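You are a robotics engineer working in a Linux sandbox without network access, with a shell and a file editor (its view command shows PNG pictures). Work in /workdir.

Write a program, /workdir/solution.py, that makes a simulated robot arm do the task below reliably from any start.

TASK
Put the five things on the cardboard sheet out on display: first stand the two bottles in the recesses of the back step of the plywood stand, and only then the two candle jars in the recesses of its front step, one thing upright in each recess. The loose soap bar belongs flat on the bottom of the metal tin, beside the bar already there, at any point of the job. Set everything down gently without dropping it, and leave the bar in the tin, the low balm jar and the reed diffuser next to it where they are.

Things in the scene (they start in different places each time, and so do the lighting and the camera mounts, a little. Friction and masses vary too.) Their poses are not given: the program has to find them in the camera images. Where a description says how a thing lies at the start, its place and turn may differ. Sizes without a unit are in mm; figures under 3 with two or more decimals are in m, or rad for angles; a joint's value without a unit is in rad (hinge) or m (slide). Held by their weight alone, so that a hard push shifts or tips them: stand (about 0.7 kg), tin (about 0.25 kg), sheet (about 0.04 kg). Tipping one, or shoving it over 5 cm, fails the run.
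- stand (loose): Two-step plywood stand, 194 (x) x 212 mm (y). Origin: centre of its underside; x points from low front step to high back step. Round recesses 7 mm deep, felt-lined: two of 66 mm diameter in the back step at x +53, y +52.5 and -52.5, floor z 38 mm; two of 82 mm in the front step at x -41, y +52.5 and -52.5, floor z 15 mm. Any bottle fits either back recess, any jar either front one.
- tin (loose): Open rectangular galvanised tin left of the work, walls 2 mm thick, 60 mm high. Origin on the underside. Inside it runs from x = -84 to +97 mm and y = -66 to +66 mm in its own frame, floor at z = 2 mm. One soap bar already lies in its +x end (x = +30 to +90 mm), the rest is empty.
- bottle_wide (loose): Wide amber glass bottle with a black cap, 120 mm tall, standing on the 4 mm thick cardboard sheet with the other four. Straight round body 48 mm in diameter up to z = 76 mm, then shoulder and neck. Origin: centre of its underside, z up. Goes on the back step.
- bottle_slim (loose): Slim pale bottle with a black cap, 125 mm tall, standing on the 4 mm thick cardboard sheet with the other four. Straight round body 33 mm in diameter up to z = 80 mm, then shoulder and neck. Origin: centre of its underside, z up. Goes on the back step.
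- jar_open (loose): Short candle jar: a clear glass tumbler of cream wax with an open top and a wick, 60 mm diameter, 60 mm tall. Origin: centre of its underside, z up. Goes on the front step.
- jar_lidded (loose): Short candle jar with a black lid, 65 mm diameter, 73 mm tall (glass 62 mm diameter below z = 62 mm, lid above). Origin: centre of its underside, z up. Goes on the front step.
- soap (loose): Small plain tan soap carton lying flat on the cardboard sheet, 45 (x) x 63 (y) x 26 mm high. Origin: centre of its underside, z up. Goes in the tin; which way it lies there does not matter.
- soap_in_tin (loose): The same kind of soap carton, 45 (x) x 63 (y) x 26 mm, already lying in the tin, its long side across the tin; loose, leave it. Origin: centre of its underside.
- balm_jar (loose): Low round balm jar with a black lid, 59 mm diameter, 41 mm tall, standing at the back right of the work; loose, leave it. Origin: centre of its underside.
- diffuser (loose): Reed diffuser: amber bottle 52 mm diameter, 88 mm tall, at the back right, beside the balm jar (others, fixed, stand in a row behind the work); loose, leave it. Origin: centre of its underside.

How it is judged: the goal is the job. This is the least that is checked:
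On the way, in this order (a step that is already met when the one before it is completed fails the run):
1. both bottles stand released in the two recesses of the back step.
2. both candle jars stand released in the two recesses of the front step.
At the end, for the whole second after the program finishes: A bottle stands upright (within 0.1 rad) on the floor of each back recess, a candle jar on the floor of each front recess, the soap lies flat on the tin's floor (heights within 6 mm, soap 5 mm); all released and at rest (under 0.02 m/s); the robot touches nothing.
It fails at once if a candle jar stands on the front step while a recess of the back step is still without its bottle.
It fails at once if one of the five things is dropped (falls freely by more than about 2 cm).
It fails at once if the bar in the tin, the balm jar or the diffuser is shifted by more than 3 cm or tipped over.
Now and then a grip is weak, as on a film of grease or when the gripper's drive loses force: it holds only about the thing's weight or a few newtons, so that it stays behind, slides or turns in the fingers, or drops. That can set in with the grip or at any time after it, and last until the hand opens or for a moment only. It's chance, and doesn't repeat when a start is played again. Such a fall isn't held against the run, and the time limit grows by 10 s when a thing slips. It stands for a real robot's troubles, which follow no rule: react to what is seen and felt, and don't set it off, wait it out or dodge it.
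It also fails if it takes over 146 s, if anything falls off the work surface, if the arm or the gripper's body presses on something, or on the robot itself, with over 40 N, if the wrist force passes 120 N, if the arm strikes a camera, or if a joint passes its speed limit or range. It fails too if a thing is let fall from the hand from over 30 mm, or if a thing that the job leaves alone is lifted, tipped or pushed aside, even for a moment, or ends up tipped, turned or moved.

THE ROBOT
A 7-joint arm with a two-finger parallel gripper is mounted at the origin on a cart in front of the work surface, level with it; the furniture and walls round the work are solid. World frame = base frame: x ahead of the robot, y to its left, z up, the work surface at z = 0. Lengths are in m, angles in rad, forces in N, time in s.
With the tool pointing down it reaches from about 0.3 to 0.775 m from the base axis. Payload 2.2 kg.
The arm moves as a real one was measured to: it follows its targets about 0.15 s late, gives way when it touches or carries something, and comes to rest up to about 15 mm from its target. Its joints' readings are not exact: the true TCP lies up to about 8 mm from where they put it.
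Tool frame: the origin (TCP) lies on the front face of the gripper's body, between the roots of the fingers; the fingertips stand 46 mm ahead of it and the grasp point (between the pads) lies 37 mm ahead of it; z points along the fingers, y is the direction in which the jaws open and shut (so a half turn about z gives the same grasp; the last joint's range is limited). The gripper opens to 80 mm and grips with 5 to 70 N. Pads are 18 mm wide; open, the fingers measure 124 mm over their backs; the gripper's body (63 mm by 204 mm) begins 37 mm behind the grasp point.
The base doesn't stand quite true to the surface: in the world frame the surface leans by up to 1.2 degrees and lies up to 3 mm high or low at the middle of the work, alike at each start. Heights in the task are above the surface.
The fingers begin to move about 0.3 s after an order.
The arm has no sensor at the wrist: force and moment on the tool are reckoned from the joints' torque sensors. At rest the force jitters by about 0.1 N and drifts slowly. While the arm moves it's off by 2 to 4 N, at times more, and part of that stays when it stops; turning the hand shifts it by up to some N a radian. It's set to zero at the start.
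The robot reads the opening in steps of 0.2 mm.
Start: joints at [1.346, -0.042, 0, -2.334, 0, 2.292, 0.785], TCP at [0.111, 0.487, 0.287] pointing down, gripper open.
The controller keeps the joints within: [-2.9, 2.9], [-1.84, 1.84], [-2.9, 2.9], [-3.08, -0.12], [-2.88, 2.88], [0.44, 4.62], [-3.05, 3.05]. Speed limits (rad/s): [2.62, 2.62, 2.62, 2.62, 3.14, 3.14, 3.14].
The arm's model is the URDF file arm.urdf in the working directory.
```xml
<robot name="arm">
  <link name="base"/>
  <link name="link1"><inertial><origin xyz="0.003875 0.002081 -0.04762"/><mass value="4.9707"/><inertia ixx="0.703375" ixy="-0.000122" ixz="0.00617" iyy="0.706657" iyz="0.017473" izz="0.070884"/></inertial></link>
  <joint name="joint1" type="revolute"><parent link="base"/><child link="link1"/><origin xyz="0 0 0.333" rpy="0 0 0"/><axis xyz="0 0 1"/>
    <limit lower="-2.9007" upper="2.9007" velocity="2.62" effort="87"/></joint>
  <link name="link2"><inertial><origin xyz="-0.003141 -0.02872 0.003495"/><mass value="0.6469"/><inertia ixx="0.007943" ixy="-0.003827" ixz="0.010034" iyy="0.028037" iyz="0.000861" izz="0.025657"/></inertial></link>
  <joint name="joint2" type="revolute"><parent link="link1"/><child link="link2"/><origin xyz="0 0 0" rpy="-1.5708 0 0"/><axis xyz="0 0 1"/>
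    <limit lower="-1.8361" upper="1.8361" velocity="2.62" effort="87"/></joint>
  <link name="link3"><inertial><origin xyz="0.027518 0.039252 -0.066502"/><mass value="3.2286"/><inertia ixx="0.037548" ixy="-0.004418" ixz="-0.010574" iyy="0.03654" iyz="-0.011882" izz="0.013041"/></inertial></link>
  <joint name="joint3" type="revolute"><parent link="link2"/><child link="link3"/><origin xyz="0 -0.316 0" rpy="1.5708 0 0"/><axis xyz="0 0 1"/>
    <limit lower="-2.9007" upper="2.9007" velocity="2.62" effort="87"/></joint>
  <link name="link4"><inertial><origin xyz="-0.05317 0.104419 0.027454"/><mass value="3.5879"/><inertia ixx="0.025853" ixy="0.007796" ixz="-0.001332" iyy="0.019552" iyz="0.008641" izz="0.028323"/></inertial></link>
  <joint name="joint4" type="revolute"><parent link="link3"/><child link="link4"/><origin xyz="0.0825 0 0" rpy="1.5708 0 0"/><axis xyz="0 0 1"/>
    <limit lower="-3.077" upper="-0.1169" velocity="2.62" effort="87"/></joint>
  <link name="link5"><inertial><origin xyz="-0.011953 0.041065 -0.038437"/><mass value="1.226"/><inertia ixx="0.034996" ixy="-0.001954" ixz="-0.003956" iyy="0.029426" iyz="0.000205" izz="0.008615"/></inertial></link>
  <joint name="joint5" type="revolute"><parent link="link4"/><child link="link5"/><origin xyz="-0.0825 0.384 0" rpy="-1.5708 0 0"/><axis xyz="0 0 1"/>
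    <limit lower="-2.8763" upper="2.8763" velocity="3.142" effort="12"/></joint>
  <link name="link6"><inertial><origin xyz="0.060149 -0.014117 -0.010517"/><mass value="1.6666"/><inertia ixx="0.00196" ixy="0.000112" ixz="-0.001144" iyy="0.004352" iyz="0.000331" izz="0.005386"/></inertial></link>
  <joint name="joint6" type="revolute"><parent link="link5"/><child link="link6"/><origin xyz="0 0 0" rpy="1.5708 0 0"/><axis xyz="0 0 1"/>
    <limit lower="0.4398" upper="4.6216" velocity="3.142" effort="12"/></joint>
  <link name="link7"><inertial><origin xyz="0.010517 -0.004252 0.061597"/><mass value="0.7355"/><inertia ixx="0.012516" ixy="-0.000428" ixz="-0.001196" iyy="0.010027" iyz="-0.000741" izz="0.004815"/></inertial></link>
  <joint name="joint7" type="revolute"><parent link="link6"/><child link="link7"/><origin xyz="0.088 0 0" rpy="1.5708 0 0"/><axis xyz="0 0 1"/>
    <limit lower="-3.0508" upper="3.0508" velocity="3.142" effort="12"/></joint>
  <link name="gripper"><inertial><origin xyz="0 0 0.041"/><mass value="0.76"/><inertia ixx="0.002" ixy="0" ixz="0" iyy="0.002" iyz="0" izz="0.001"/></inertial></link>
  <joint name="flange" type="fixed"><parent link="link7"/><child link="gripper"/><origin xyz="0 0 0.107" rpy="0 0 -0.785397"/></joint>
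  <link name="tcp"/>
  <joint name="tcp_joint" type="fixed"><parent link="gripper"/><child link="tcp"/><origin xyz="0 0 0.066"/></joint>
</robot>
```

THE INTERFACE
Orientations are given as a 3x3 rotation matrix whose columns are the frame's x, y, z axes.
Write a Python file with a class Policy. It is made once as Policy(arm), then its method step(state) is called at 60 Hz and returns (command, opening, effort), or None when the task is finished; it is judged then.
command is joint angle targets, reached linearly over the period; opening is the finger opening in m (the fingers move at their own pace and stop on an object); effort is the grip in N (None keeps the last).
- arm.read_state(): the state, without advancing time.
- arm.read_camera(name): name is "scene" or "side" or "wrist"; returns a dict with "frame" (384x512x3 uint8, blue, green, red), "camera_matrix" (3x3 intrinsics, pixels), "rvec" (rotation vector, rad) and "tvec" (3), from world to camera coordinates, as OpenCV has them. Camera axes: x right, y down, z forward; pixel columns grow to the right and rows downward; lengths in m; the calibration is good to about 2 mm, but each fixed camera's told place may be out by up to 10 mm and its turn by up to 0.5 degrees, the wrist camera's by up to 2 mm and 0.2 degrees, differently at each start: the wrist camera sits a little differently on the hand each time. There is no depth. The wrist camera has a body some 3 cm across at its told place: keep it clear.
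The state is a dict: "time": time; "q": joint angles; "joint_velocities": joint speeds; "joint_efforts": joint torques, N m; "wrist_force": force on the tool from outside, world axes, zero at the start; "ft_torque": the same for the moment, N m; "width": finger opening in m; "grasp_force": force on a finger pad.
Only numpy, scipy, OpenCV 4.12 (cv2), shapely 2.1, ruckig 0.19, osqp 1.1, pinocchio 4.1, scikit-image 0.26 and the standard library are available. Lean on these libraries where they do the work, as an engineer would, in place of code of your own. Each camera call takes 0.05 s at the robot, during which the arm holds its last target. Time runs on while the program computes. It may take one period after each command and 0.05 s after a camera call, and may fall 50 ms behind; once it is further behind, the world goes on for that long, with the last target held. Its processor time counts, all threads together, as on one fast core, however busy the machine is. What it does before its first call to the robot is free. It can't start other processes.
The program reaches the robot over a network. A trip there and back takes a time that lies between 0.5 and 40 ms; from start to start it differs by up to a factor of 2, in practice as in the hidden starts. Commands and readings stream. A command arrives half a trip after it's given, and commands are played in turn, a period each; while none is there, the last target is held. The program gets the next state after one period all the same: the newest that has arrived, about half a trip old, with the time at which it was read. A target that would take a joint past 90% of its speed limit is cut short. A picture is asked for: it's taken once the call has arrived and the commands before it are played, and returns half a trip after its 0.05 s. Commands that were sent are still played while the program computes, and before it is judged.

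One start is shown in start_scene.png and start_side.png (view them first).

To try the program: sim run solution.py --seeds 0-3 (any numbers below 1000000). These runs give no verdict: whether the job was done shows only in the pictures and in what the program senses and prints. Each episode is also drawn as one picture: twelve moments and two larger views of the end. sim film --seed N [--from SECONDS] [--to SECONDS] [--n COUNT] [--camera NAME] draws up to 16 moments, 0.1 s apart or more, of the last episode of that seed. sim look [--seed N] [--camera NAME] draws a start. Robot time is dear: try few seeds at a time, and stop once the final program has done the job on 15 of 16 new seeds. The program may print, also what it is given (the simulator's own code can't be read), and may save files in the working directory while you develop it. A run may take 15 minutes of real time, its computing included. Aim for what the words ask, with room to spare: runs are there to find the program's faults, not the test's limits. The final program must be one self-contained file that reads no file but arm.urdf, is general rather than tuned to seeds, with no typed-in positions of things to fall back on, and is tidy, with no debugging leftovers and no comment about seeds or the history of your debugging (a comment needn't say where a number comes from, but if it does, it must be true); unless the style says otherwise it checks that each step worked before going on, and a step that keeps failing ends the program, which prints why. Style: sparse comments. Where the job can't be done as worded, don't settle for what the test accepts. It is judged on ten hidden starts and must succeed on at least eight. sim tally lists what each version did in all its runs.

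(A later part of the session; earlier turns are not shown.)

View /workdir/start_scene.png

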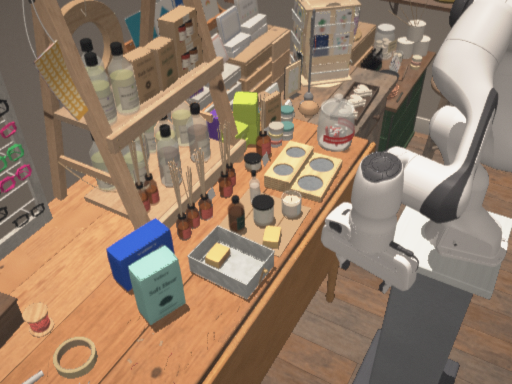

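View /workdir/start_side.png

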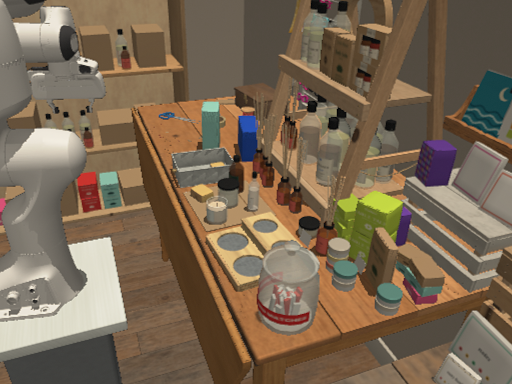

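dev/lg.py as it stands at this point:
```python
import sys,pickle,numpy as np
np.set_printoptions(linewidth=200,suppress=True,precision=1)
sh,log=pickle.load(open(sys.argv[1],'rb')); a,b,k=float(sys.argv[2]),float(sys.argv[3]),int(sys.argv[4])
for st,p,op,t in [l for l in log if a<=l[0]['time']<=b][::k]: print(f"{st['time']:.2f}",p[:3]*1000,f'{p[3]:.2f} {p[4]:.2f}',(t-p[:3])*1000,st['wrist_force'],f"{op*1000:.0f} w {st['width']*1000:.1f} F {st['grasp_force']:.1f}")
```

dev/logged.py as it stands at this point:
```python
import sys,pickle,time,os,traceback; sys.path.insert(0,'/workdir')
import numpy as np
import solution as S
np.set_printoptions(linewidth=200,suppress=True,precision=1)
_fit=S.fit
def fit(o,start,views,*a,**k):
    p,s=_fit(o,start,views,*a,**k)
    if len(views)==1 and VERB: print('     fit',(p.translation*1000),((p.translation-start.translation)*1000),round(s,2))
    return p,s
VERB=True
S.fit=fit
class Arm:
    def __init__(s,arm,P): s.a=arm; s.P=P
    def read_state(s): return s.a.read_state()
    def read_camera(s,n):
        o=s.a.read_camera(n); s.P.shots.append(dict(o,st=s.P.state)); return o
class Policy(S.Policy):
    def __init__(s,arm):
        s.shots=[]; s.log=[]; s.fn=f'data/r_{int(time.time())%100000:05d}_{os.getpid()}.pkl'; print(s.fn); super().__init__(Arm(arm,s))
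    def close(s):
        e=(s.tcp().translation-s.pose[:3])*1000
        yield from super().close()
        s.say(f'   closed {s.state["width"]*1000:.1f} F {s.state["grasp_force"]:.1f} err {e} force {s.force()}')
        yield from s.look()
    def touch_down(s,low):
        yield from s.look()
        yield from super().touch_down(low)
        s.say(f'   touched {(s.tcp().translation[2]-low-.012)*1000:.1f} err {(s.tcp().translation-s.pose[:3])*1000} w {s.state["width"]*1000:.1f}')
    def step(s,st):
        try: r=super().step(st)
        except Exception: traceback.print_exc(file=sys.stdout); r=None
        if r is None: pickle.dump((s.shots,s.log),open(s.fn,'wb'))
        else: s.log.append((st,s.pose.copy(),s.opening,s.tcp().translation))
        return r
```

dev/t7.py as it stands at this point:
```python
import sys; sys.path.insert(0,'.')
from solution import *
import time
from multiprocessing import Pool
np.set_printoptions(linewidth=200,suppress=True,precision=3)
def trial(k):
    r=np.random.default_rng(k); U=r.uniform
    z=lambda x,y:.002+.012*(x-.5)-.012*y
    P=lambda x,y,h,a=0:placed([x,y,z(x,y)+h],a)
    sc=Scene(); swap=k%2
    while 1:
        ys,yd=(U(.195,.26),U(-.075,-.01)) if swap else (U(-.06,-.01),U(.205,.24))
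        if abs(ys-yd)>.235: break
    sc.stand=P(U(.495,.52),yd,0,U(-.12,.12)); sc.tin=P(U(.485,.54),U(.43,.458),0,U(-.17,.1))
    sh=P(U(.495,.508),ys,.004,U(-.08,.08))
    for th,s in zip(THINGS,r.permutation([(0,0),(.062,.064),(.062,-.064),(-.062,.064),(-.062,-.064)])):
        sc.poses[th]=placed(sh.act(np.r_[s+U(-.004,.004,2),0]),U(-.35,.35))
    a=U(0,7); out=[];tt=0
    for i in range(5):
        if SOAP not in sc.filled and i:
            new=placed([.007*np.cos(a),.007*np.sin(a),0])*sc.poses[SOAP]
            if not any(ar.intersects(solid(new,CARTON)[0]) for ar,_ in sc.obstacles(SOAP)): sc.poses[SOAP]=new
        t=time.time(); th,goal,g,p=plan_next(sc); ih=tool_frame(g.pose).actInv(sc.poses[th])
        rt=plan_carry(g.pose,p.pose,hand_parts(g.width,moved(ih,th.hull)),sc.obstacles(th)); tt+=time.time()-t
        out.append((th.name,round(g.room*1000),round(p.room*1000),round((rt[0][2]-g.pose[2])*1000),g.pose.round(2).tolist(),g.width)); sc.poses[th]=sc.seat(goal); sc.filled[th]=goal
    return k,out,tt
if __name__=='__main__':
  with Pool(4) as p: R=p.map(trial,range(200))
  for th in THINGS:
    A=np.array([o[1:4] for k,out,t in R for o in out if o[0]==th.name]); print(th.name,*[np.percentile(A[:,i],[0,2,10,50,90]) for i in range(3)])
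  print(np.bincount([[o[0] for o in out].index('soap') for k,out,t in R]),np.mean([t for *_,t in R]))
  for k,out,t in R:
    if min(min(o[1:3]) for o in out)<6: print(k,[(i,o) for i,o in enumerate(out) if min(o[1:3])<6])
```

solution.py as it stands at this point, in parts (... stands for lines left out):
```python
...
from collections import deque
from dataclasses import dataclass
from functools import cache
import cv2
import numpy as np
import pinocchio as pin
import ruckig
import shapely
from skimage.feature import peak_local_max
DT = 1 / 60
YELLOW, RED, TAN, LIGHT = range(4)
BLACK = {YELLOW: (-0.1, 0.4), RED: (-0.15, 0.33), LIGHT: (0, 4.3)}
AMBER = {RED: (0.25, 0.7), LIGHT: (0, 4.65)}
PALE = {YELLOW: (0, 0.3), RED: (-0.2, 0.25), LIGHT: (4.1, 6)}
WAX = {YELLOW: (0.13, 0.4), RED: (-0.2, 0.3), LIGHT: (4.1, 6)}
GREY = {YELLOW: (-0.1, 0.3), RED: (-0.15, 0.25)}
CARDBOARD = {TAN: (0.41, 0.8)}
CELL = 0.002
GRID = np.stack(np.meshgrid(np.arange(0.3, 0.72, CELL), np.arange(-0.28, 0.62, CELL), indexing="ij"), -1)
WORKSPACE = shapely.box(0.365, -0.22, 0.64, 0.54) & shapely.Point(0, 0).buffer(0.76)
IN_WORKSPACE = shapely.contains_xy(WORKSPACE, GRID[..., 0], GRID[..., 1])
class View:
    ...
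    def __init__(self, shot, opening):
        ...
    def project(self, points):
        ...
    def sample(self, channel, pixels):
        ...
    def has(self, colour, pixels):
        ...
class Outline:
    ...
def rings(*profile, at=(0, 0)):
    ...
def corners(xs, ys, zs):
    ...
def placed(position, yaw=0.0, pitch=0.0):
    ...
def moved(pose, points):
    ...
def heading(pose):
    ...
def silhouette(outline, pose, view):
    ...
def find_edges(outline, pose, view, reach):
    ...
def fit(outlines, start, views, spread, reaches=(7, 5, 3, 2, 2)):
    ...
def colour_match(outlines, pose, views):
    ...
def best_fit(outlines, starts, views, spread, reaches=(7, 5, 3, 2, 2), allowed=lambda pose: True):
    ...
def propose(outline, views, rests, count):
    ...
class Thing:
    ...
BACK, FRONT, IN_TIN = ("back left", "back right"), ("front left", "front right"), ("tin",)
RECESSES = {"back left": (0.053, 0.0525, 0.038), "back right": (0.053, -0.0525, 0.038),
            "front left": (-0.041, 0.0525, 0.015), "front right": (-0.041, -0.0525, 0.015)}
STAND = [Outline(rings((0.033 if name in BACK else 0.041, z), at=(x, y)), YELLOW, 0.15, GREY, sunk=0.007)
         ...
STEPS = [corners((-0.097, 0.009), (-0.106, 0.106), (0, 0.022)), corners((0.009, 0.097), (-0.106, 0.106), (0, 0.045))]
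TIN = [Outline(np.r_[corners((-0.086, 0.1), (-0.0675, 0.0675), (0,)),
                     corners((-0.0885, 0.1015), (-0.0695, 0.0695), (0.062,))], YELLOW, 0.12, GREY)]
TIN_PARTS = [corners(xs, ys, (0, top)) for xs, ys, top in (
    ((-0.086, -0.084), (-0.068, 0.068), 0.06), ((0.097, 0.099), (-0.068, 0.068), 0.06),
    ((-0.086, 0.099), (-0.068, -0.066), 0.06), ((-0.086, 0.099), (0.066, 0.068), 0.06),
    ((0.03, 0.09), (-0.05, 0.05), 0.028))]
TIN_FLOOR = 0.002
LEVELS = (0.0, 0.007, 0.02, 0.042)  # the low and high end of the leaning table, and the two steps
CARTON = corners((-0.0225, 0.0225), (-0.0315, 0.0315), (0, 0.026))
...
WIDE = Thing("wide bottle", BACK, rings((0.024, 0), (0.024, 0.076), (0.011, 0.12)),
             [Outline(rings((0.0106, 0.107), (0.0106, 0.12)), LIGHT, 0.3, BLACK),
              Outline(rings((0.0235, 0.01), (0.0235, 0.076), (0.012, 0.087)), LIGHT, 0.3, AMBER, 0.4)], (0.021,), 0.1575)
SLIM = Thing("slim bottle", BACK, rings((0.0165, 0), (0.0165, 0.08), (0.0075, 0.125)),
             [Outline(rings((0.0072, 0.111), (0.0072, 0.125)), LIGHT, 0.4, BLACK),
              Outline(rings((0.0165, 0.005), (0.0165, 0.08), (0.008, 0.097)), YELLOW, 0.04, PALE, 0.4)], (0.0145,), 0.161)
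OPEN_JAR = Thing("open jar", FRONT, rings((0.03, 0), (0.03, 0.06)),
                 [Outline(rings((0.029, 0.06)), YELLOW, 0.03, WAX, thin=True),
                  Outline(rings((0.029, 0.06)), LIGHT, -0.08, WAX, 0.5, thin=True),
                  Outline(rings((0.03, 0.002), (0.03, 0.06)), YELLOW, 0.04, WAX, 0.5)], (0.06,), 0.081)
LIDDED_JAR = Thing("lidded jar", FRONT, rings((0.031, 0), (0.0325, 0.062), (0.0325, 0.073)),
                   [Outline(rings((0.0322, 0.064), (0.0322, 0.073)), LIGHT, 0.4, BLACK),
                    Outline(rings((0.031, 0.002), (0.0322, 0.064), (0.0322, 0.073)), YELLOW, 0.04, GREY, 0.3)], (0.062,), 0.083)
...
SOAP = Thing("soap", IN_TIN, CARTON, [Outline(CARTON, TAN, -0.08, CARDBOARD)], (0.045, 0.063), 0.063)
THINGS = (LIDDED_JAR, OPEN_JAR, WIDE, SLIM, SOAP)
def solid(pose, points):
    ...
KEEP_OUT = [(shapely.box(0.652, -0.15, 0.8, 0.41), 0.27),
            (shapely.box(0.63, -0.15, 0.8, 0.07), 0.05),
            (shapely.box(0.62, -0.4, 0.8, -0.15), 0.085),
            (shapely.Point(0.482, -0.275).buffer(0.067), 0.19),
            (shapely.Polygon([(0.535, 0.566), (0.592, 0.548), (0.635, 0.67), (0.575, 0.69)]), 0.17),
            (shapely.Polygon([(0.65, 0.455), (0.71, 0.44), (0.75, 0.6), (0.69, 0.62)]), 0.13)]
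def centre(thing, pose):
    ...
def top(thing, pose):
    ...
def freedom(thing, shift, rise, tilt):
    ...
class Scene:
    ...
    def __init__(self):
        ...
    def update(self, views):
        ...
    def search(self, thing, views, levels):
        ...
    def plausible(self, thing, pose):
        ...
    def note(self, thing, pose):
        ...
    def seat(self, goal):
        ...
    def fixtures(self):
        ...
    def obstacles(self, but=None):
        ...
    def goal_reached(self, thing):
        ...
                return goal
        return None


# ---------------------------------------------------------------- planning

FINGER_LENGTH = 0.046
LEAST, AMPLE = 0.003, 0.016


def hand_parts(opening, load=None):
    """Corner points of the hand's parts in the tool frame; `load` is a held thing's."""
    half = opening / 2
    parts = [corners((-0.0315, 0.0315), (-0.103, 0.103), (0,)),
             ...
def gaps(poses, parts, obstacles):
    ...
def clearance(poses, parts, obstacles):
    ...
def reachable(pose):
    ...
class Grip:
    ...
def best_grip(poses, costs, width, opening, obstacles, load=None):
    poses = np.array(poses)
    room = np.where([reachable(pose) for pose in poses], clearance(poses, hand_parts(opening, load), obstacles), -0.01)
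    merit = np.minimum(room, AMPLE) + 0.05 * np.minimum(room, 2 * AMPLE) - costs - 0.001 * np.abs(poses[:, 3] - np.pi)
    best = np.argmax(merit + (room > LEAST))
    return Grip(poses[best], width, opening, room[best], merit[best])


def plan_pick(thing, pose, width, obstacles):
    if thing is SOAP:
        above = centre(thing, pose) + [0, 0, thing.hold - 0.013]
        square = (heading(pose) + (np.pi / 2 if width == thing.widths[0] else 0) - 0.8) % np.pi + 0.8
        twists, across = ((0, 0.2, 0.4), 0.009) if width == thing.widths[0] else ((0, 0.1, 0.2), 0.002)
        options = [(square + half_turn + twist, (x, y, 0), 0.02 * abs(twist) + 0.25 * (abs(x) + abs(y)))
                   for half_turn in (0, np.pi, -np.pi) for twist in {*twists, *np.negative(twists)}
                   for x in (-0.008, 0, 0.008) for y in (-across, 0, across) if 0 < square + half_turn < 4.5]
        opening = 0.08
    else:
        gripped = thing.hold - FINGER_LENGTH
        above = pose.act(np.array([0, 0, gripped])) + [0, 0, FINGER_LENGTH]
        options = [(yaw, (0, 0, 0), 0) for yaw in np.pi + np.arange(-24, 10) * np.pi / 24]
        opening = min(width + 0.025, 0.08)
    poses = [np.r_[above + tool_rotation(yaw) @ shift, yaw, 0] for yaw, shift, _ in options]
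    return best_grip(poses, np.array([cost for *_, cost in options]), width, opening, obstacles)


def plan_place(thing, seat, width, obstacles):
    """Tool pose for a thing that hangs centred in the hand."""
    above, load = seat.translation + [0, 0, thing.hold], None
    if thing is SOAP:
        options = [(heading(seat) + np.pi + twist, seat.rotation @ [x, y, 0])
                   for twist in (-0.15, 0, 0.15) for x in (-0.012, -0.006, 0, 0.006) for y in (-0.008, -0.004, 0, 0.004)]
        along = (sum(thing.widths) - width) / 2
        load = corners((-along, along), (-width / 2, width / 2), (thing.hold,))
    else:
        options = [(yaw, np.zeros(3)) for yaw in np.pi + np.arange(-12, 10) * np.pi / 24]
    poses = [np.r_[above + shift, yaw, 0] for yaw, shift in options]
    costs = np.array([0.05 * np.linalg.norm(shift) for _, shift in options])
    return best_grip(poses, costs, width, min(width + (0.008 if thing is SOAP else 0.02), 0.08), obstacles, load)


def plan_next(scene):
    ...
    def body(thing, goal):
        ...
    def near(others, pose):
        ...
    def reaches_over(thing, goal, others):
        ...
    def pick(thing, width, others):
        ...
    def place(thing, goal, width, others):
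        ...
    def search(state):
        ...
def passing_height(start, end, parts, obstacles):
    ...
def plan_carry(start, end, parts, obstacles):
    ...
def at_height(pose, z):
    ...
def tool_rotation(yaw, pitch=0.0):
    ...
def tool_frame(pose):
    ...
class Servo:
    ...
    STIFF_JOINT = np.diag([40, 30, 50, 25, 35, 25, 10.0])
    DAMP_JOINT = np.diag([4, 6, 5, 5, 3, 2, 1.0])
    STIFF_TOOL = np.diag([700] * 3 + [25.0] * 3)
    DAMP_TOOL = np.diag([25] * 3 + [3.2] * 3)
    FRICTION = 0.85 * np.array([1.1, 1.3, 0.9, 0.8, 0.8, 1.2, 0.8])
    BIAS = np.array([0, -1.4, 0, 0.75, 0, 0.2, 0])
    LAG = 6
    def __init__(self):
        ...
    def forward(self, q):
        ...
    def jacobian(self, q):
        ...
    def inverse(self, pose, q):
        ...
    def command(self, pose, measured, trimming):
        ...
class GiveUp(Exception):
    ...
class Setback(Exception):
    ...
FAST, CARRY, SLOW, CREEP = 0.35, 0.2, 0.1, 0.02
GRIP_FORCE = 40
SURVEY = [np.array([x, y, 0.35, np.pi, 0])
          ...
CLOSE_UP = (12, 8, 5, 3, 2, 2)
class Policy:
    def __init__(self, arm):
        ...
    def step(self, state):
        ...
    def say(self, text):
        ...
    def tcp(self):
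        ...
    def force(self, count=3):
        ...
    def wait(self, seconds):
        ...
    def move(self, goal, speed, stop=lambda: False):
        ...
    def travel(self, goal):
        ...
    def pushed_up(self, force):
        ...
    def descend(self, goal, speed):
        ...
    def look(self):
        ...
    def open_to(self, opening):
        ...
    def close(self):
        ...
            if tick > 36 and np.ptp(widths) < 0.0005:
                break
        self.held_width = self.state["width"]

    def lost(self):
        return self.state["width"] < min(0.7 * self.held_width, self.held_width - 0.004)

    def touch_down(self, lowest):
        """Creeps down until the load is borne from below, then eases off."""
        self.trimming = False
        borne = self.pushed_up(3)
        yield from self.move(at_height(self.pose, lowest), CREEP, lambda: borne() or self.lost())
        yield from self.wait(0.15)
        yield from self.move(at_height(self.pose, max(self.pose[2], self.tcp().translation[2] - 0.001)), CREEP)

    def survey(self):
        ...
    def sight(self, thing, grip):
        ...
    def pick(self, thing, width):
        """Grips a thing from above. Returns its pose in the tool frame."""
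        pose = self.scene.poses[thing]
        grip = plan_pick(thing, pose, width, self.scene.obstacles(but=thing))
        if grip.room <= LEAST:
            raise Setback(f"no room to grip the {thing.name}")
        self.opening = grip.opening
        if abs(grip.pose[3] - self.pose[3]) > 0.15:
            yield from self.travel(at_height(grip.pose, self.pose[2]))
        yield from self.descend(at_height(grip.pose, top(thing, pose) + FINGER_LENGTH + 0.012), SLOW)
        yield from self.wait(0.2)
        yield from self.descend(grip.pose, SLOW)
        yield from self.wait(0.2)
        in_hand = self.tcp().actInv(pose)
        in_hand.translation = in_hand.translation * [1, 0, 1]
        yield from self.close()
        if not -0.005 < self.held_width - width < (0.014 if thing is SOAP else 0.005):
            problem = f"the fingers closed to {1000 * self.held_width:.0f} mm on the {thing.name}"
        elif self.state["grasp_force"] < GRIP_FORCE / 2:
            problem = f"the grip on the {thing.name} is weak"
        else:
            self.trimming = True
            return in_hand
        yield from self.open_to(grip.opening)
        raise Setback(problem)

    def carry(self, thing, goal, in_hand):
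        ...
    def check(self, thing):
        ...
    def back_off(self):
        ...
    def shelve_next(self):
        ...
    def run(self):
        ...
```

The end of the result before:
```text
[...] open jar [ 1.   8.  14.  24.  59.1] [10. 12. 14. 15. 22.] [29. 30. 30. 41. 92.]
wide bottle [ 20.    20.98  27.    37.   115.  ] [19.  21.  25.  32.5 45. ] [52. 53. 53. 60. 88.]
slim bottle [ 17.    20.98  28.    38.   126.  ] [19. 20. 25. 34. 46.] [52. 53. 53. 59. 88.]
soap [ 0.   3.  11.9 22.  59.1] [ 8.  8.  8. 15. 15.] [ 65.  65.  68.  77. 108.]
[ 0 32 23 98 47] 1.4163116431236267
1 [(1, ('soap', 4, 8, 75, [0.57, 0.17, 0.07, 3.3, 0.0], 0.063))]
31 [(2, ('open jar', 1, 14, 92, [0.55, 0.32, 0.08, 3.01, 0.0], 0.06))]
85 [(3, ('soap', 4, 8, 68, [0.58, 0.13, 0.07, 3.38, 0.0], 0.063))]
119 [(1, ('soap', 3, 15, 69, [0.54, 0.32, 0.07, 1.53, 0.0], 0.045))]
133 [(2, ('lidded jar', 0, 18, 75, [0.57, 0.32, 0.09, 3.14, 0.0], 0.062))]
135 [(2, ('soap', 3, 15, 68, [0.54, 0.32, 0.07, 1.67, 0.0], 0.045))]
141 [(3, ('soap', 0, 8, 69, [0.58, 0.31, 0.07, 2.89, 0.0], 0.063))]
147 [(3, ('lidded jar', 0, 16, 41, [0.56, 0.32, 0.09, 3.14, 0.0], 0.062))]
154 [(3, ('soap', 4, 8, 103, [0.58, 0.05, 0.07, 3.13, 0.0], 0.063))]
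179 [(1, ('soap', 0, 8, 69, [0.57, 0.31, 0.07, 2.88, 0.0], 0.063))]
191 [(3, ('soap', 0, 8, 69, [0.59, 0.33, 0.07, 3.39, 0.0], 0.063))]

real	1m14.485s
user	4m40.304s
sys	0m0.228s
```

```bash
cd /workdir; python3 - <<'E'
s=open('solution.py').read()
def rep(a,b):
    global s
    assert s.count(a)==1,(a,s.count(a)); s=s.replace(a,b)
def cut(a,b,new):
    global s
    i=s.index(a); j=s.index(b,i) if b else len(s); s=s[:i]+new+s[j:]
cut("def plan_pick","def plan_place",'''def plan_pick(thing, pose, width, obstacles):
    if thing is SOAP:
        above = centre(thing, pose) + [0, 0, thing.hold - 0.013]
        square = heading(pose) + (np.pi / 2 if width == thing.widths[0] else 0)
        twists = np.linspace(-1, 1, 5) * (0.4 if width == thing.widths[0] else 0.2)
        options = [(square % np.pi + half_turn + twist, shift, 0.02 * abs(twist) + 0.25 * abs(shift))
                   for half_turn in (0, np.pi) for twist in twists for shift in (-0.008, 0, 0.008)]
    else:
        above = pose.act(np.array([0, 0, thing.hold - FINGER_LENGTH])) + [0, 0, FINGER_LENGTH]
        options = [(yaw, 0, 0) for yaw in np.pi + np.arange(-24, 10) * np.pi / 24]
    poses = np.array([np.r_[above + shift * tool_rotation(yaw)[:, 0], yaw, 0] for yaw, shift, _ in options])
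    costs = np.array([cost for *_, cost in options])
    grips = [best_grip(poses, costs, width, min(width + 0.025, 0.08), obstacles)]
    if grips[0].room < AMPLE / 2:
        shallower = top(thing, pose) - (above[2] - FINGER_LENGTH) - 0.012 if thing.goals is FRONT else 0
        grips += [best_grip(poses + [0, 0, rise, 0, 0], costs + 0.002 + 0.1 * rise, width, width + 0.013, obstacles)
                  for rise in {0, shallower}]
    return max(grips, key=lambda grip: (grip.room > LEAST, grip.merit))


''')
rep("LEAST, AMPLE = 0.003, 0.016","LEAST, AMPLE = 0.001, 0.016")
rep("not -0.005 < self.held_width - width < (0.014 if thing is SOAP else 0.005)","not -0.005 < self.held_width - width < (0.014 if thing is SOAP else 0.005)")
open('solution.py','w').write(s)
s=open('dev/logged.py').read()
cut("_fit=S.fit","class Arm",'''_bf=S.best_fit
def bf(o,starts,views,*a,**k):
    p,s=_bf(o,starts,views,*a,**k)
    if p is not None and len(views)==1: print('     fit',(p.translation*1000),((p.translation-starts[0].translation)*1000) if len(starts)==1 else 'search',round(s,2),'tilt',round(np.arccos(p.rotation[2,2]),3))
    return p,s
S.best_fit=bf
_pn=S.plan_next
def pn(sc):
    r=_pn(sc); print('     plan',r[0].name,r[1],'yaw',round(r[2].pose[3],2),'rooms',round(r[2].room*1000),round(r[3].room*1000)); return r
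S.plan_next=pn
''')
rep("        yield from s.look()\n    def touch_down","    def touch_down")
rep("        yield from s.look()\n        yield from super().touch_down","        yield from super().touch_down")
rep("-low-.012","-low-.008")
rep("        try: r=super()","""        if s.held_width and s.opening==0:
            lo=st['grasp_force']<28
            if lo!=getattr(s,'lo',False): print(f"     {st['time']:.2f} F {st['grasp_force']:.1f} w {st['width']*1000:.1f}")
            s.lo=lo
        else: s.lo=False
        if len(s.shots)==6 and not getattr(s,'d',0): s.d=1; pickle.dump((s.shots,s.log),open(s.fn,'wb'))
        try: r=super()""")
open('dev/logged.py','w').write(s)
E
sed -i 's/if abs(ys-yd)>.235: break/if abs(ys-yd)>.235: break/; s/    sh=P(/    if swap: ys=min(ys,sc.tin.translation[1]-.19)\n    sh=P(/' dev/t7.py; python3 dev/t7.py; sim run dev/logged.py --seeds 1-5
```

```text
lidded jar [ 8.  14.  18.8 33.  66. ] [13. 14. 16. 18. 21.] [29.  30.  30.  36.  75.8]
open jar [ 6.    8.98 14.   24.   59.1 ] [10.  12.  14.  15.5 22. ] [29. 30. 30. 41. 92.]
wide bottle [ 20.    20.98  27.    37.   115.  ] [19.  21.  25.  32.5 45. ] [52.  53.  53.  59.5 88. ]
slim bottle [ 17.    20.98  28.    38.   126.  ] [19.  20.  25.  34.5 46. ] [52. 53. 53. 59. 88.]
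soap [ 0.    1.96 10.   23.   59.1 ] [ 8.  8.  8. 15. 15.] [ 65.  65.  68.  77. 108.]
[ 1 31 25 96 47] 1.1755245041847229
1 [(1, ('soap', 4, 8, 75, [0.57, 0.17, 0.07, 3.3, 0.0], 0.063))]
85 [(3, ('soap', 4, 8, 68, [0.59, 0.13, 0.07, 3.38, 0.0], 0.063))]
119 [(0, ('soap', 0, 8, 72, [0.55, 0.31, 0.07, 3.3, 0.0], 0.063))]
135 [(2, ('soap', 0, 8, 68, [0.55, 0.31, 0.07, 3.24, 0.0], 0.063))]
141 [(2, ('soap', 2, 8, 69, [0.58, 0.31, 0.07, 2.89, 0.0], 0.063))]
150 [(1, ('soap', 3, 8, 75, [0.55, -0.12, 0.07, 3.23, 0.0], 0.063))]
154 [(3, ('soap', 2, 8, 103, [0.58, 0.05, 0.07, 3.13, 0.0], 0.063))]
179 [(1, ('soap', 0, 8, 69, [0.57, 0.3, 0.07, 2.88, 0.0], 0.063))]
191 [(3, ('soap', 0, 8, 69, [0.59, 0.33, 0.07, 3.39, 0.0], 0.063))]
seed 1: ran (68.61 s, 2.28 s of it while the program computed)
  peaks (forces smoothed over 0.04 s; joint_speed as a share of its limit): {'wrist_N': 4.65, 'joint_speed': 0.6}
  printed:
    data/r_16252_2287.pkl
         plan soap tin yaw 2.9 rooms 15 8
         fit [558.  -92.6   5.4] [-1.8  0.7  0.7] 0.72 tilt 0.013
      14.6 s     closed 62.6 F 40.0 err [ 0.3  1.4 -0.6] force [ 1.4  8.2 -0.6]
      22.0 s     touched -1.5 err [-0.5  0.7  1.1] w 62.6
         fit [489.7 454.1  -2.7] [ 0.4 -1.9  0.2] 0.9 tilt 0.012
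      23.5 s  soap: tin
         plan slim bottle back left yaw 3.14 rooms 35 29
         fit [559.7  45.1   5.3] [-0.7  1.   0.1] 0.92 tilt 0.045
      28.8 s     closed 13.4 F 40.0 err [-0.5 -0.8 -0.3] force [1.5 8.2 0.5]
      33.1 s     touched -1.1 err [ 0.8 -1.7  1. ] w 13.4
         fit [567.7 282.8  36.8] [-0.1 -3.4  0. ] 0.79 tilt 0.033
      34.8 s  slim bottle: back left
         plan wide bottle back right yaw 2.62 rooms 40 21
         fit [435.3 -91.9   3.8] [-0.4  0.3  1.1] 0.83 tilt 0.017
      39.7 s     closed 20.0 F 39.8 err [-0.1  0.5 -0.4] force [2.  7.4 2. ]
      44.5 s     touched -1.6 err [ 0.4 -1.   1. ] w 20.0
         fit [576.3 179.6  36.6] [ 0.5 -2.6  0.3] 0.88 tilt 0.032
      46.1 s  wide bottle: back right
         plan open jar front left yaw 2.88 rooms 30 22
         fit [499.8 -22.3   7.2] [-0.6  0.9  0.6] 0.72 tilt 0.014
      50.9 s     closed 58.7 F 40.0 err [ 0.2 -1.5 -0.6] force [0.8 6.9 1.8]
      56.1 s     touched -0.2 err [-0.2  0.2  1.1] w 58.7
         fit [472.2 278.6  14.9] [-0.7 -1.7  0.3] 0.7 tilt 0.006
      57.8 s  open jar: front left
         plan lidded jar front right yaw 3.14 rooms 54 17
         fit [441.2  42.8   4.5] [-0.7  1.1  1.5] 0.93 tilt 0.019
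      61.9 s     closed 60.3 F 40.0 err [ 0.2  0.4 -0.8] force [-0.3  6.8  1.5]
      65.5 s     touched -0.2 err [-0.8 -0.3  1. ] w 60.3
         fit [481.8 173.5  14.8] [ 1.  -1.6  0.2] 0.89 tilt 0.013
      67.2 s  lidded jar: front right
      67.2 s  done
seed 2: ran (69.19 s, 2.49 s of it while the program computed)
  peaks (forces smoothed over 0.04 s; joint_speed as a share of its limit): {'wrist_N': 6.2, 'joint_speed': 0.6}
  printed:
    data/r_16251_2293.pkl
         plan slim bottle back right yaw 3.14 rooms 27 43
         fit [566.4 326.    2.1] [-2.5  0.2 -0.3] 0.92 tilt 0.039
      14.9 s     closed 13.5 F 39.7 err [-0.8  0.4 -1.1] force [-0.4  2.1 -0.3]
      20.3 s     touched 0.5 err [0.3 0.5 1. ] w 13.5
         fit [547.6 -69.4  40.5] [ 0.4 -2.6 -0.1] 0.8 tilt 0.037
      22.0 s  slim bottle: back right
         plan wide bottle back left yaw 3.14 rooms 85 40
         fit [511.2 254.4   1.3] [-1.4  0.3  0.5] 0.89 tilt 0.04
      26.8 s     closed 19.9 F 39.9 err [ 0.1 -0.1 -0.7] force [-0.8  0.8  0.7]
      31.0 s     touched -1.7 err [-0.5  1.7  1. ] w 19.9
         fit [554.7  35.5  38.4] [-1.3 -3.5  0. ] 0.91 tilt 0.039
      32.7 s  wide bottle: back left
         plan lidded jar front right yaw 3.93 rooms 33 22
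         fit [435.6 314.3   1.3] [-2.5  0.4  1.4] 0.9 tilt 0.006
      37.8 s     closed 60.6 F 40.0 err [-0.2  0.3 -0.8] force [-2.3  2.7  1. ]
      43.1 s     touched -0.4 err [-0.3 -0.3  1. ] w 60.6
         fit [451.9 -59.3  17. ] [-0.8 -0.4  0.2] 0.89 tilt 0.007
      44.9 s  lidded jar: front right
         plan soap tin yaw 2.91 rooms 22 8
         fit [578.6 189.7   2.7] [ 3.4 -5.9  0.3] 0.33 tilt 0.022
         fit [588.9 185.    2.6] search 0.6 tilt 0.003
         plan soap tin yaw 2.88 rooms 14 8
         fit [587.4 185.4   3. ] [-1.5  0.4  0.4] 0.6 tilt 0.003
         fit [587.4 185.4   2.8] search 0.6 tilt 0.003
      51.5 s     closed 62.6 F 40.0 err [-0.4  0.2 -1.1] force [-0.2  2.  -0.2]
      56.4 s     touched -0.9 err [-0.  -0.3  1.1] w 62.6
         fit [493.9 446.3  -2.4] [ 1.4  0.  -0.2] 0.55 tilt 0.001
      57.9 s  soap: tin
         plan open jar front left yaw 3.14 rooms 39 15
         fit [452.4 185.2   3.8] [-0.6  0.   1.7] 0.73 tilt 0.007
      62.4 s     closed 58.2 F 40.0 err [-0.4  0.8 -0.9] force [-1.6  2.1  0.4]
      66.0 s     touched -0.3 err [0.3 1.4 1.1] w 58.2
         fit [462.   46.3  17.3] [-1.2 -1.2  0.3] 0.74 tilt 0.014
      67.8 s  open jar: front left
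      67.8 s  done
seed 3: ran (72.99 s, 2.94 s of it while the program computed)
  peaks (forces smoothed over 0.04 s; joint_speed as a share of its limit): {'wrist_N': 6.07, 'joint_speed': 0.6}
  printed:
    data/r_16252_2291.pkl
         plan slim bottle back left yaw 3.14 rooms 31 51
         fit [563.4   0.3   6.7] [-1.  1. -0.] 0.91 tilt 0.046
      14.6 s     closed 13.4 F 39.9 err [ 0.  -0.3 -0.7] force [-2.2 -0.4 -0.4]
      18.8 s     touched 0.2 err [ 0.6 -1.7  1. ] w 13.4
         fit [546.1 261.6  37.3] [ 0.5 -3.8 -0.1] 0.8 tilt 0.033
      20.5 s  slim bottle: back left
         plan wide bottle back right yaw 2.49 rooms 41 46
         fit [ 431.7 -115.     2.1] [1.1 0.3 1.5] 0.73 tilt 0.022
      25.5 s     closed 20.2 F 37.3 err [-0.3 -1.4 -0.6] force [-1.7  0.1 -1.3]
      30.5 s     touched -3.1 err [ 0.2 -0.3  1. ] w 20.2
         fit [545.3 159.3  34.8] [-0.5 -2.6  0.7] 0.86 tilt 0.036
      32.2 s  wide bottle: back right
         plan lidded jar front left yaw 2.88 rooms 35 22
         fit [494.5 -56.1   7. ] [-0.7  1.1  1. ] 0.93 tilt 0.019
      37.1 s     closed 60.3 F 39.9 err [ 0.1 -1.7 -0.9] force [-1.9 -0.2 -1. ]
      42.3 s     touched -0.4 err [-0.  -0.5  1.1] w 60.3
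         fit [450.8 265.6  14. ] [ 0.2 -0.2  0.2] 0.9 tilt 0.014
      44.0 s  lidded jar: front left
         plan soap tin yaw 1.17 rooms 66 15
         fit [439.9  15.7   6.2] [-0.4  3.2 -0. ] 0.07 tilt 0.008
         fit [436.1  23.1   5.8] search 0.83 tilt 0.002
         plan soap tin yaw 1.13 rooms 54 15
         fit [435.8  23.2   5.1] [-0.3  0.1 -0.7] 0.87 tilt 0.002
      50.8 s     closed 44.8 F 40.0 err [-0.2 -0.1 -1. ] force [-0.2 -0.7 -1.5]
      57.0 s     touched 2.3 err [ 0.4 -0.7  1.2] w 44.8
         fit [485.8 448.   -0.1] [ 0.7  0.2 -1. ] 0.87 tilt 0.007
      58.6 s  soap: tin
         plan open jar front right yaw 3.4 rooms 11 15
         fit [ 554.8 -129.4   10.1] [-0.1  1.5 -0.1] 0.74 tilt 0.019
      65.2 s     closed 58.2 F 39.8 err [-0.1 -0.3 -0.9] force [-2.1 -1.5 -1. ]
      69.8 s     touched 2.0 err [ 0.1 -0.9  1.1] w 58.2
         fit [451.8 158.7  16.7] [-0.1 -1.7  0.5] 0.73 tilt 0.012
      71.6 s  open jar: front right
      71.6 s  done
seed 4: ran (69.92 s, 3.01 s of it while the program computed)
  peaks (forces smoothed over 0.04 s; joint_speed as a share of its limit): {'wrist_N': 6.15, 'joint_speed': 0.6}
  printed:
    data/r_16251_2289.pkl
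         plan slim bottle back right yaw 3.14 rooms 87 33
         fit [448.7 183.6   0.8] [-1.1  0.3  0.2] 0.88 tilt 0.038
      15.0 s     closed 13.5 F 39.3 err [-0.2  0.6 -0.8] force [6.8 0.1 2.5]
      19.4 s     touched -0.5 err [0.1 1.8 1. ] w 13.5
         fit [546.7 -80.9  39.5] [-0.1 -1.6  0. ] 0.79 tilt 0.03
      21.0 s  slim bottle: back right
         plan wide bottle back left yaw 3.14 rooms 26 40
         fit [569.8 185.5   0.5] [-2.1  1.2  1. ] 0.87 tilt 0.039
      25.8 s     closed 20.2 F 36.8 err [ 0.1 -0.2 -0.8] force [6.1 0.7 0. ]
      30.0 s     touched -3.5 err [0.2 1.  1.2] w 20.2
         fit [556.4  20.5  36.9] [-0.2 -3.9  0.5] 0.78 tilt 0.041
      31.6 s  wide bottle: back left
         plan open jar front right yaw 3.53 rooms 14 22
         fit [568.4 312.    2.2] [-2.   0.9  0.2] 0.77 tilt 0.021
      36.7 s     closed 58.2 F 40.0 err [-0.1  0.1 -0.9] force [6.9 2.3 0.5]
      42.1 s     touched -0.8 err [0.1 0.7 1.1] w 58.2
         fit [452.2 -73.   16.5] [-0.9 -1.1  0.3] 0.77 tilt 0.016
      43.9 s  open jar: front right
         plan lidded jar front left yaw 2.09 rooms 30 17
         fit [442.6 319.3  -0.3] [-1.6  1.1  1.7] 0.93 tilt 0.013
      50.6 s     closed 60.3 F 40.0 err [ 0.6 -1.5 -1.1] force [7.4 2.6 0. ]
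      55.2 s     touched -3.2 err [-0.1 -0.1  1. ] w 60.3
         fit [460.4  32.6  14.5] [-2.   0.5  0.7] 0.87 tilt 0.017
      57.0 s  lidded jar: front left
         plan soap tin yaw 1.45 rooms 38 15
         fit [505.4 250.3  -0.2] [-2.5  0.2 -0.1] 0.89 tilt 0.024
      61.9 s     closed 44.8 F 39.9 err [-0.2 -0.1 -1. ] force [ 0.7 -0.3 -0.9]
      67.0 s     touched -0.0 err [ 0.7 -1.1  1.1] w 44.8
         fit [477.6 456.7  -3.6] [ 1.   0.6 -0.6] 0.87 tilt 0.03
      68.5 s  soap: tin
      68.5 s  done
seed 5: ran (81.48 s, 2.02 s of it while the program computed)
  peaks (forces smoothed over 0.04 s; joint_speed as a share of its limit): {'wrist_N': 5.89, 'joint_speed': 0.6}
  printed:
    data/r_16372_2323.pkl
         plan wide bottle back right yaw 3.27 rooms 34 28
         fit [452.6 143.8  -0.3] [-0.9  0.2  0.9] 0.87 tilt 0.028
      14.0 s     closed 20.0 F 38.2 err [-0.2 -0.4 -0.5] force [-0.5 -5.2  0.3]
      18.4 s     touched -3.4 err [0.1 1.8 1. ] w 20.0
         fit [ 551.2 -110.4   38.5] [-0.5 -2.5  0. ] 0.91 tilt 0.036
      20.1 s  wide bottle: back right
         plan slim bottle back left yaw 3.14 rooms 92 33
         fit [504.1 211.1   1.1] [-1.2  0.4  0.3] 0.92 tilt 0.046
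      24.9 s     closed 13.5 F 39.4 err [ 0.1  0.1 -0.7] force [-0.6 -4.9  1.2]
      29.6 s     touched -3.3 err [0.  1.1 1. ] w 13.5
         fit [563.9  -6.9  38.5] [ 0.7 -2.6 -0. ] 0.79 tilt 0.045
      31.3 s  slim bottle: back left
         plan lidded jar front right yaw 3.14 rooms 25 17
         fit [565.9 140.1   3.3] [-2.6  1.5  2.1] 0.9 tilt 0.018
      36.0 s     closed 60.1 F 39.9 err [-0.1 -0.4 -0.7] force [-1.  -4.2  0.6]
         37.77 F 23.6 w 60.1
         37.84 F 40.0 w 60.1
      41.3 s     touched -0.7 err [-0.4  1.1  1.1] w 60.1
         fit [458.  -97.6  17.3] [ 0.3  0.8 -0.8] 0.88 tilt 0.014
      43.0 s  lidded jar: front right
         plan soap tin yaw 3.31 rooms 28 8
         fit [571.8 276.8   2.1] [3.4 1.3 0.2] 0.29 tilt 0.016
         fit [578.8 291.8   1.8] search 0.5 tilt 0.002
         plan soap tin yaw 3.36 rooms 13 8
         fit [576.4 291.6   1.8] [-2.4 -0.2  0. ] 0.64 tilt 0.002
      49.2 s     closed 62.6 F 40.0 err [ 0.  -0.7 -0.8] force [-1.3 -5.9  1.2]
      53.4 s     touched 0.6 err [ 0.1 -0.5  1.1] w 62.6
         fit [490.7 433.6  -2.3] [ 0.5  0.4 -0.4] 0.56 tilt 0.002
      54.9 s  soap: tin
         plan open jar front left yaw 3.14 rooms 36 15
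         fit [440.6 266.1   1.8] [-0.5  0.1  1. ] 0.81 tilt 0.011
      59.1 s     closed 58.4 F 40.0 err [ 0.7 -1.2 -0.8] force [-0.5 -4.6 -0.2]
         59.16 F 19.8 w 58.7
      59.8 s  the open jar slipped out of the fingers
         plan open jar front left yaw 3.14 rooms 31 15
         fit [442.7 271.3   1.8] [-0.6  0.3  1.4] 0.79 tilt 0.016
      74.0 s     closed 58.2 F 40.0 err [ 1.  -1.3 -1. ] force [-0.7 -5.3  0.4]
      78.4 s     touched -1.3 err [ 0.1 -1.4  1. ] w 58.2
         fit [469.8   4.   16.7] [0.  0.4 0.4] 0.79 tilt 0.012
      80.1 s  open jar: front left
      80.1 s  done
seed 1 drawn, picture: /workdir/pics/film_24_1.png
seed 2 drawn, picture: /workdir/pics/film_24_2.png
seed 3 drawn, picture: /workdir/pics/film_24_3.png
seed 4 drawn, picture: /workdir/pics/film_24_4.png
seed 5 drawn, picture: /workdir/pics/film_24_5.png
5 run
```

```bash
cd /workdir; python3 dev/lg.py data/r_16372_2323.pkl 58.8 60.2 3;  python3 dev/lg.py data/r_16372_2323.pkl 37.6 38 2; python3 -c "
import sys; sys.path.insert(0,'.')
from solution import *
import pickle
J=lambda x,a,b: cv2.applyColorMap(np.clip((np.nan_to_num(x)-a)/(b-a)*255,0,255).astype('u1'),cv2.COLORMAP_TURBO)
rows=[]
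for f,i,p in (('16372_2323',13,(.5764,.2916,.0018)),('16372_2323',14,(.4907,.4336,-.0023)),('16251_2293',13,(.5874,.1854,.003)),('16251_2293',14,(.4939,.4463,-.0024))):
  sh,log=pickle.load(open(f'data/r_{f}.pkl','rb')); v=View(sh[i],sh[i]['st']['width'])
  P,s=best_fit(SOAP.outlines,[placed(p,a) for a in np.arange(-3,4)/5],[v],freedom(SOAP,.005,.0015,.03),CLOSE_UP); print(s,P.translation)
  im=sh[i]['frame'].copy()
  for u in v.project(silhouette(SOAP.outlines[0],P,v)[0]): cv2.circle(im,tuple(u.round().astype(int).tolist()),1,(0,255,0),-1)
  rows.append(np.hstack([im,J(v.channels[TAN],0,.7),J(v.channels[RED],0,.7)]))
cv2.imwrite('/tmp/z.png',np.vstack(rows))
"
```

View /tmp/z.png

```text
58.81 [440.4 266.4  82.7] 3.14 0.00 [ 0.8 -1.4 -0.8] [-0.8 -4.  -0. ] 0 w 74.5 F 0.0
58.86 [440.4 266.4  82.7] 3.14 0.00 [ 0.8 -1.5 -0.8] [-0.9 -4.1  0. ] 0 w 69.9 F 0.0
58.91 [440.4 266.4  82.7] 3.14 0.00 [ 0.8 -1.4 -0.8] [-0.8 -4.   0.1] 0 w 65.0 F 0.0
58.96 [440.4 266.4  82.7] 3.14 0.00 [ 0.8 -1.4 -0.8] [-0.5 -4.2  0.2] 0 w 60.1 F 0.1
59.01 [440.4 266.4  82.7] 3.14 0.00 [ 0.8 -1.3 -0.8] [-0.3 -4.5 -0.6] 0 w 58.4 F 40.0
59.06 [440.4 266.4  82.7] 3.14 0.00 [ 0.9 -1.4 -0.8] [-0.4 -4.5 -0.2] 0 w 58.4 F 40.0
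59.11 [440.4 266.4  82.7] 3.14 0.00 [ 0.9 -1.4 -0.7] [-0.4 -4.6 -0.1] 0 w 58.4 F 40.0
59.16 [440.4 266.4  82.9] 3.14 0.00 [ 0.8 -1.4 -0.9] [-0.2 -4.4 -0.4] 0 w 58.7 F 19.8
59.21 [440.4 266.4  83.6] 3.14 0.00 [ 0.8 -1.4 -1.6] [-0.2 -4.5 -0.5] 0 w 58.8 F 13.9
59.26 [440.4 266.4  85.6] 3.14 0.00 [ 0.8 -1.4 -3.6] [-0.2 -4.5 -0.5] 0 w 58.8 F 13.4
59.31 [440.4 266.4  89.3] 3.14 0.00 [ 0.9 -1.3 -7.2] [-0.6 -4.6 -1.1] 0 w 58.8 F 13.3
59.36 [440.4 266.4  94.4] 3.14 0.00 [  1.1  -1.  -11.7] [-1.2 -5.5 -3.2] 0 w 58.8 F 13.3
59.41 [440.4 266.4 100.4] 3.14 0.00 [  1.7  -0.3 -15.2] [-1.1 -5.3 -2.5] 0 w 58.7 F 13.3
59.46 [440.4 266.4 106.5] 3.14 0.00 [  2.5   0.5 -16.8] [-1.2 -4.5 -2.6] 0 w 58.5 F 13.3
59.51 [440.4 266.4 112.1] 3.14 0.00 [  3.    1.2 -16.4] [-0.7 -4.7 -1.6] 0 w 58.7 F 13.3
59.56 [440.4 266.4 116.7] 3.14 0.00 [  3.4   1.7 -14.4] [-0.7 -3.9 -0.9] 0 w 58.5 F 13.3
59.61 [440.4 266.4 119.6] 3.14 0.00 [  3.4   1.9 -10.6] [-0.8 -5.8 -0.2] 0 w 58.0 F 13.2
59.66 [440.4 266.4 121. ] 3.14 0.00 [ 3.3  1.8 -6. ] [-1.5 -4.8  0.9] 0 w 48.7 F 0.0
59.71 [440.4 266.4 121.3] 3.14 0.00 [ 3.   1.8 -1.8] [-1.1 -4.6  0.4] 0 w 38.6 F 0.0
59.76 [440.4 266.4 121.3] 3.14 0.00 [2.6 1.6 1. ] [-1.6 -3.4  0.3] 0 w 28.7 F 0.0
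59.81 [440.4 266.4 121.6] 3.14 0.00 [2.2 1.4 1.9] [-1.7 -2.8  0.1] 0 w 18.7 F 0.0
59.86 [440.4 266.4 122.7] 3.14 0.00 [1.8 1.3 1. ] [-1.5 -2.9 -0.2] 0 w 8.6 F 0.0
59.91 [440.4 266.4 125.2] 3.14 0.00 [ 1.6  1.2 -1.7] [-1.2 -3.  -0.4] 0 w 3.1 F 0.0
59.96 [440.4 266.4 129.8] 3.14 0.00 [ 1.5  1.1 -6. ] [-1.1 -2.9 -0.4] 0 w 1.1 F 0.0
60.01 [440.4 266.4 136.5] 3.14 0.00 [  1.6   1.2 -11.5] [-0.6 -3.3 -1.2] 0 w 0.5 F 0.0
60.06 [440.4 266.4 145. ] 3.14 0.00 [  1.8   1.3 -16.9] [-0.6 -4.3 -1.7] 0 w 0.5 F 0.0
60.11 [440.4 266.4 154.5] 3.14 0.00 [  2.    1.4 -21.2] [-0.6 -5.3 -1.5] 0 w 0.5 F 0.0
60.16 [440.4 266.4 164.5] 3.14 0.00 [  2.2   1.5 -23.7] [-1.  -4.5 -1.9] 0 w 0.5 F 0.0
37.61 [441.2 140.7 123.7] 3.14 0.00 [ 7.5  0.7 -0.8] [-1.6 -4.7 -1.2] 0 w 60.1 F 39.9
37.64 [440.4 140.7 123.7] 3.14 0.00 [ 4.1  0.6 -0.8] [-1.7 -4.3 -3. ] 0 w 60.1 F 39.9
37.67 [440.1 140.7 123.7] 3.14 0.00 [ 1.3  0.5 -0.7] [-1.  -4.1 -1.9] 0 w 60.1 F 39.9
37.71 [440.  140.7 123.7] 3.14 0.00 [-0.7  0.5 -0.6] [-0.2 -4.8 -2.4] 0 w 60.1 F 39.9
37.74 [440.  140.7 123.7] 3.14 0.00 [-2.   0.5 -0.5] [-0.2 -4.5 -2. ] 0 w 60.1 F 39.9
37.77 [440.  140.6 123.7] 3.14 0.00 [-2.6  0.6 -0.4] [-0.3 -4.5 -1.9] 0 w 60.1 F 23.6
37.81 [440.  140.2 123.7] 3.14 0.00 [-2.7  1.  -0.4] [ 0.3 -4.4 -1.7] 0 w 60.3 F 15.5
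37.84 [440.1 139.4 123.7] 3.14 0.00 [-2.7  1.8 -0.3] [ 0.5 -4.4 -2.3] 0 w 60.1 F 40.0
37.88 [440.2 137.9 123.7] 3.14 0.00 [-2.7  3.2 -0.3] [ 0.5 -4.4 -1.6] 0 w 60.1 F 40.0
37.91 [440.4 135.5 123.7] 3.13 0.00 [-2.9  5.3 -0.3] [ 0.1 -4.3 -1.7] 0 w 60.1 F 40.0
37.94 [440.6 132.2 123.7] 3.12 0.00 [-3.   8.2 -0.3] [-0.1 -3.5 -1.8] 0 w 60.1 F 40.0
37.98 [440.9 128.  123.7] 3.11 0.00 [-3.  11.6 -0.3] [-0.  -3.1 -1.9] 0 w 60.1 F 40.0
0.6496741812655143 [0.57629179 0.29174941 0.00185502]
0.5642045497018673 [ 0.49080542  0.43365256 -0.00255595]
0.6100821856514145 [0.58724764 0.1854465  0.00331411]
0.555519296641962 [ 0.4939438   0.44638763 -0.00251529]
```

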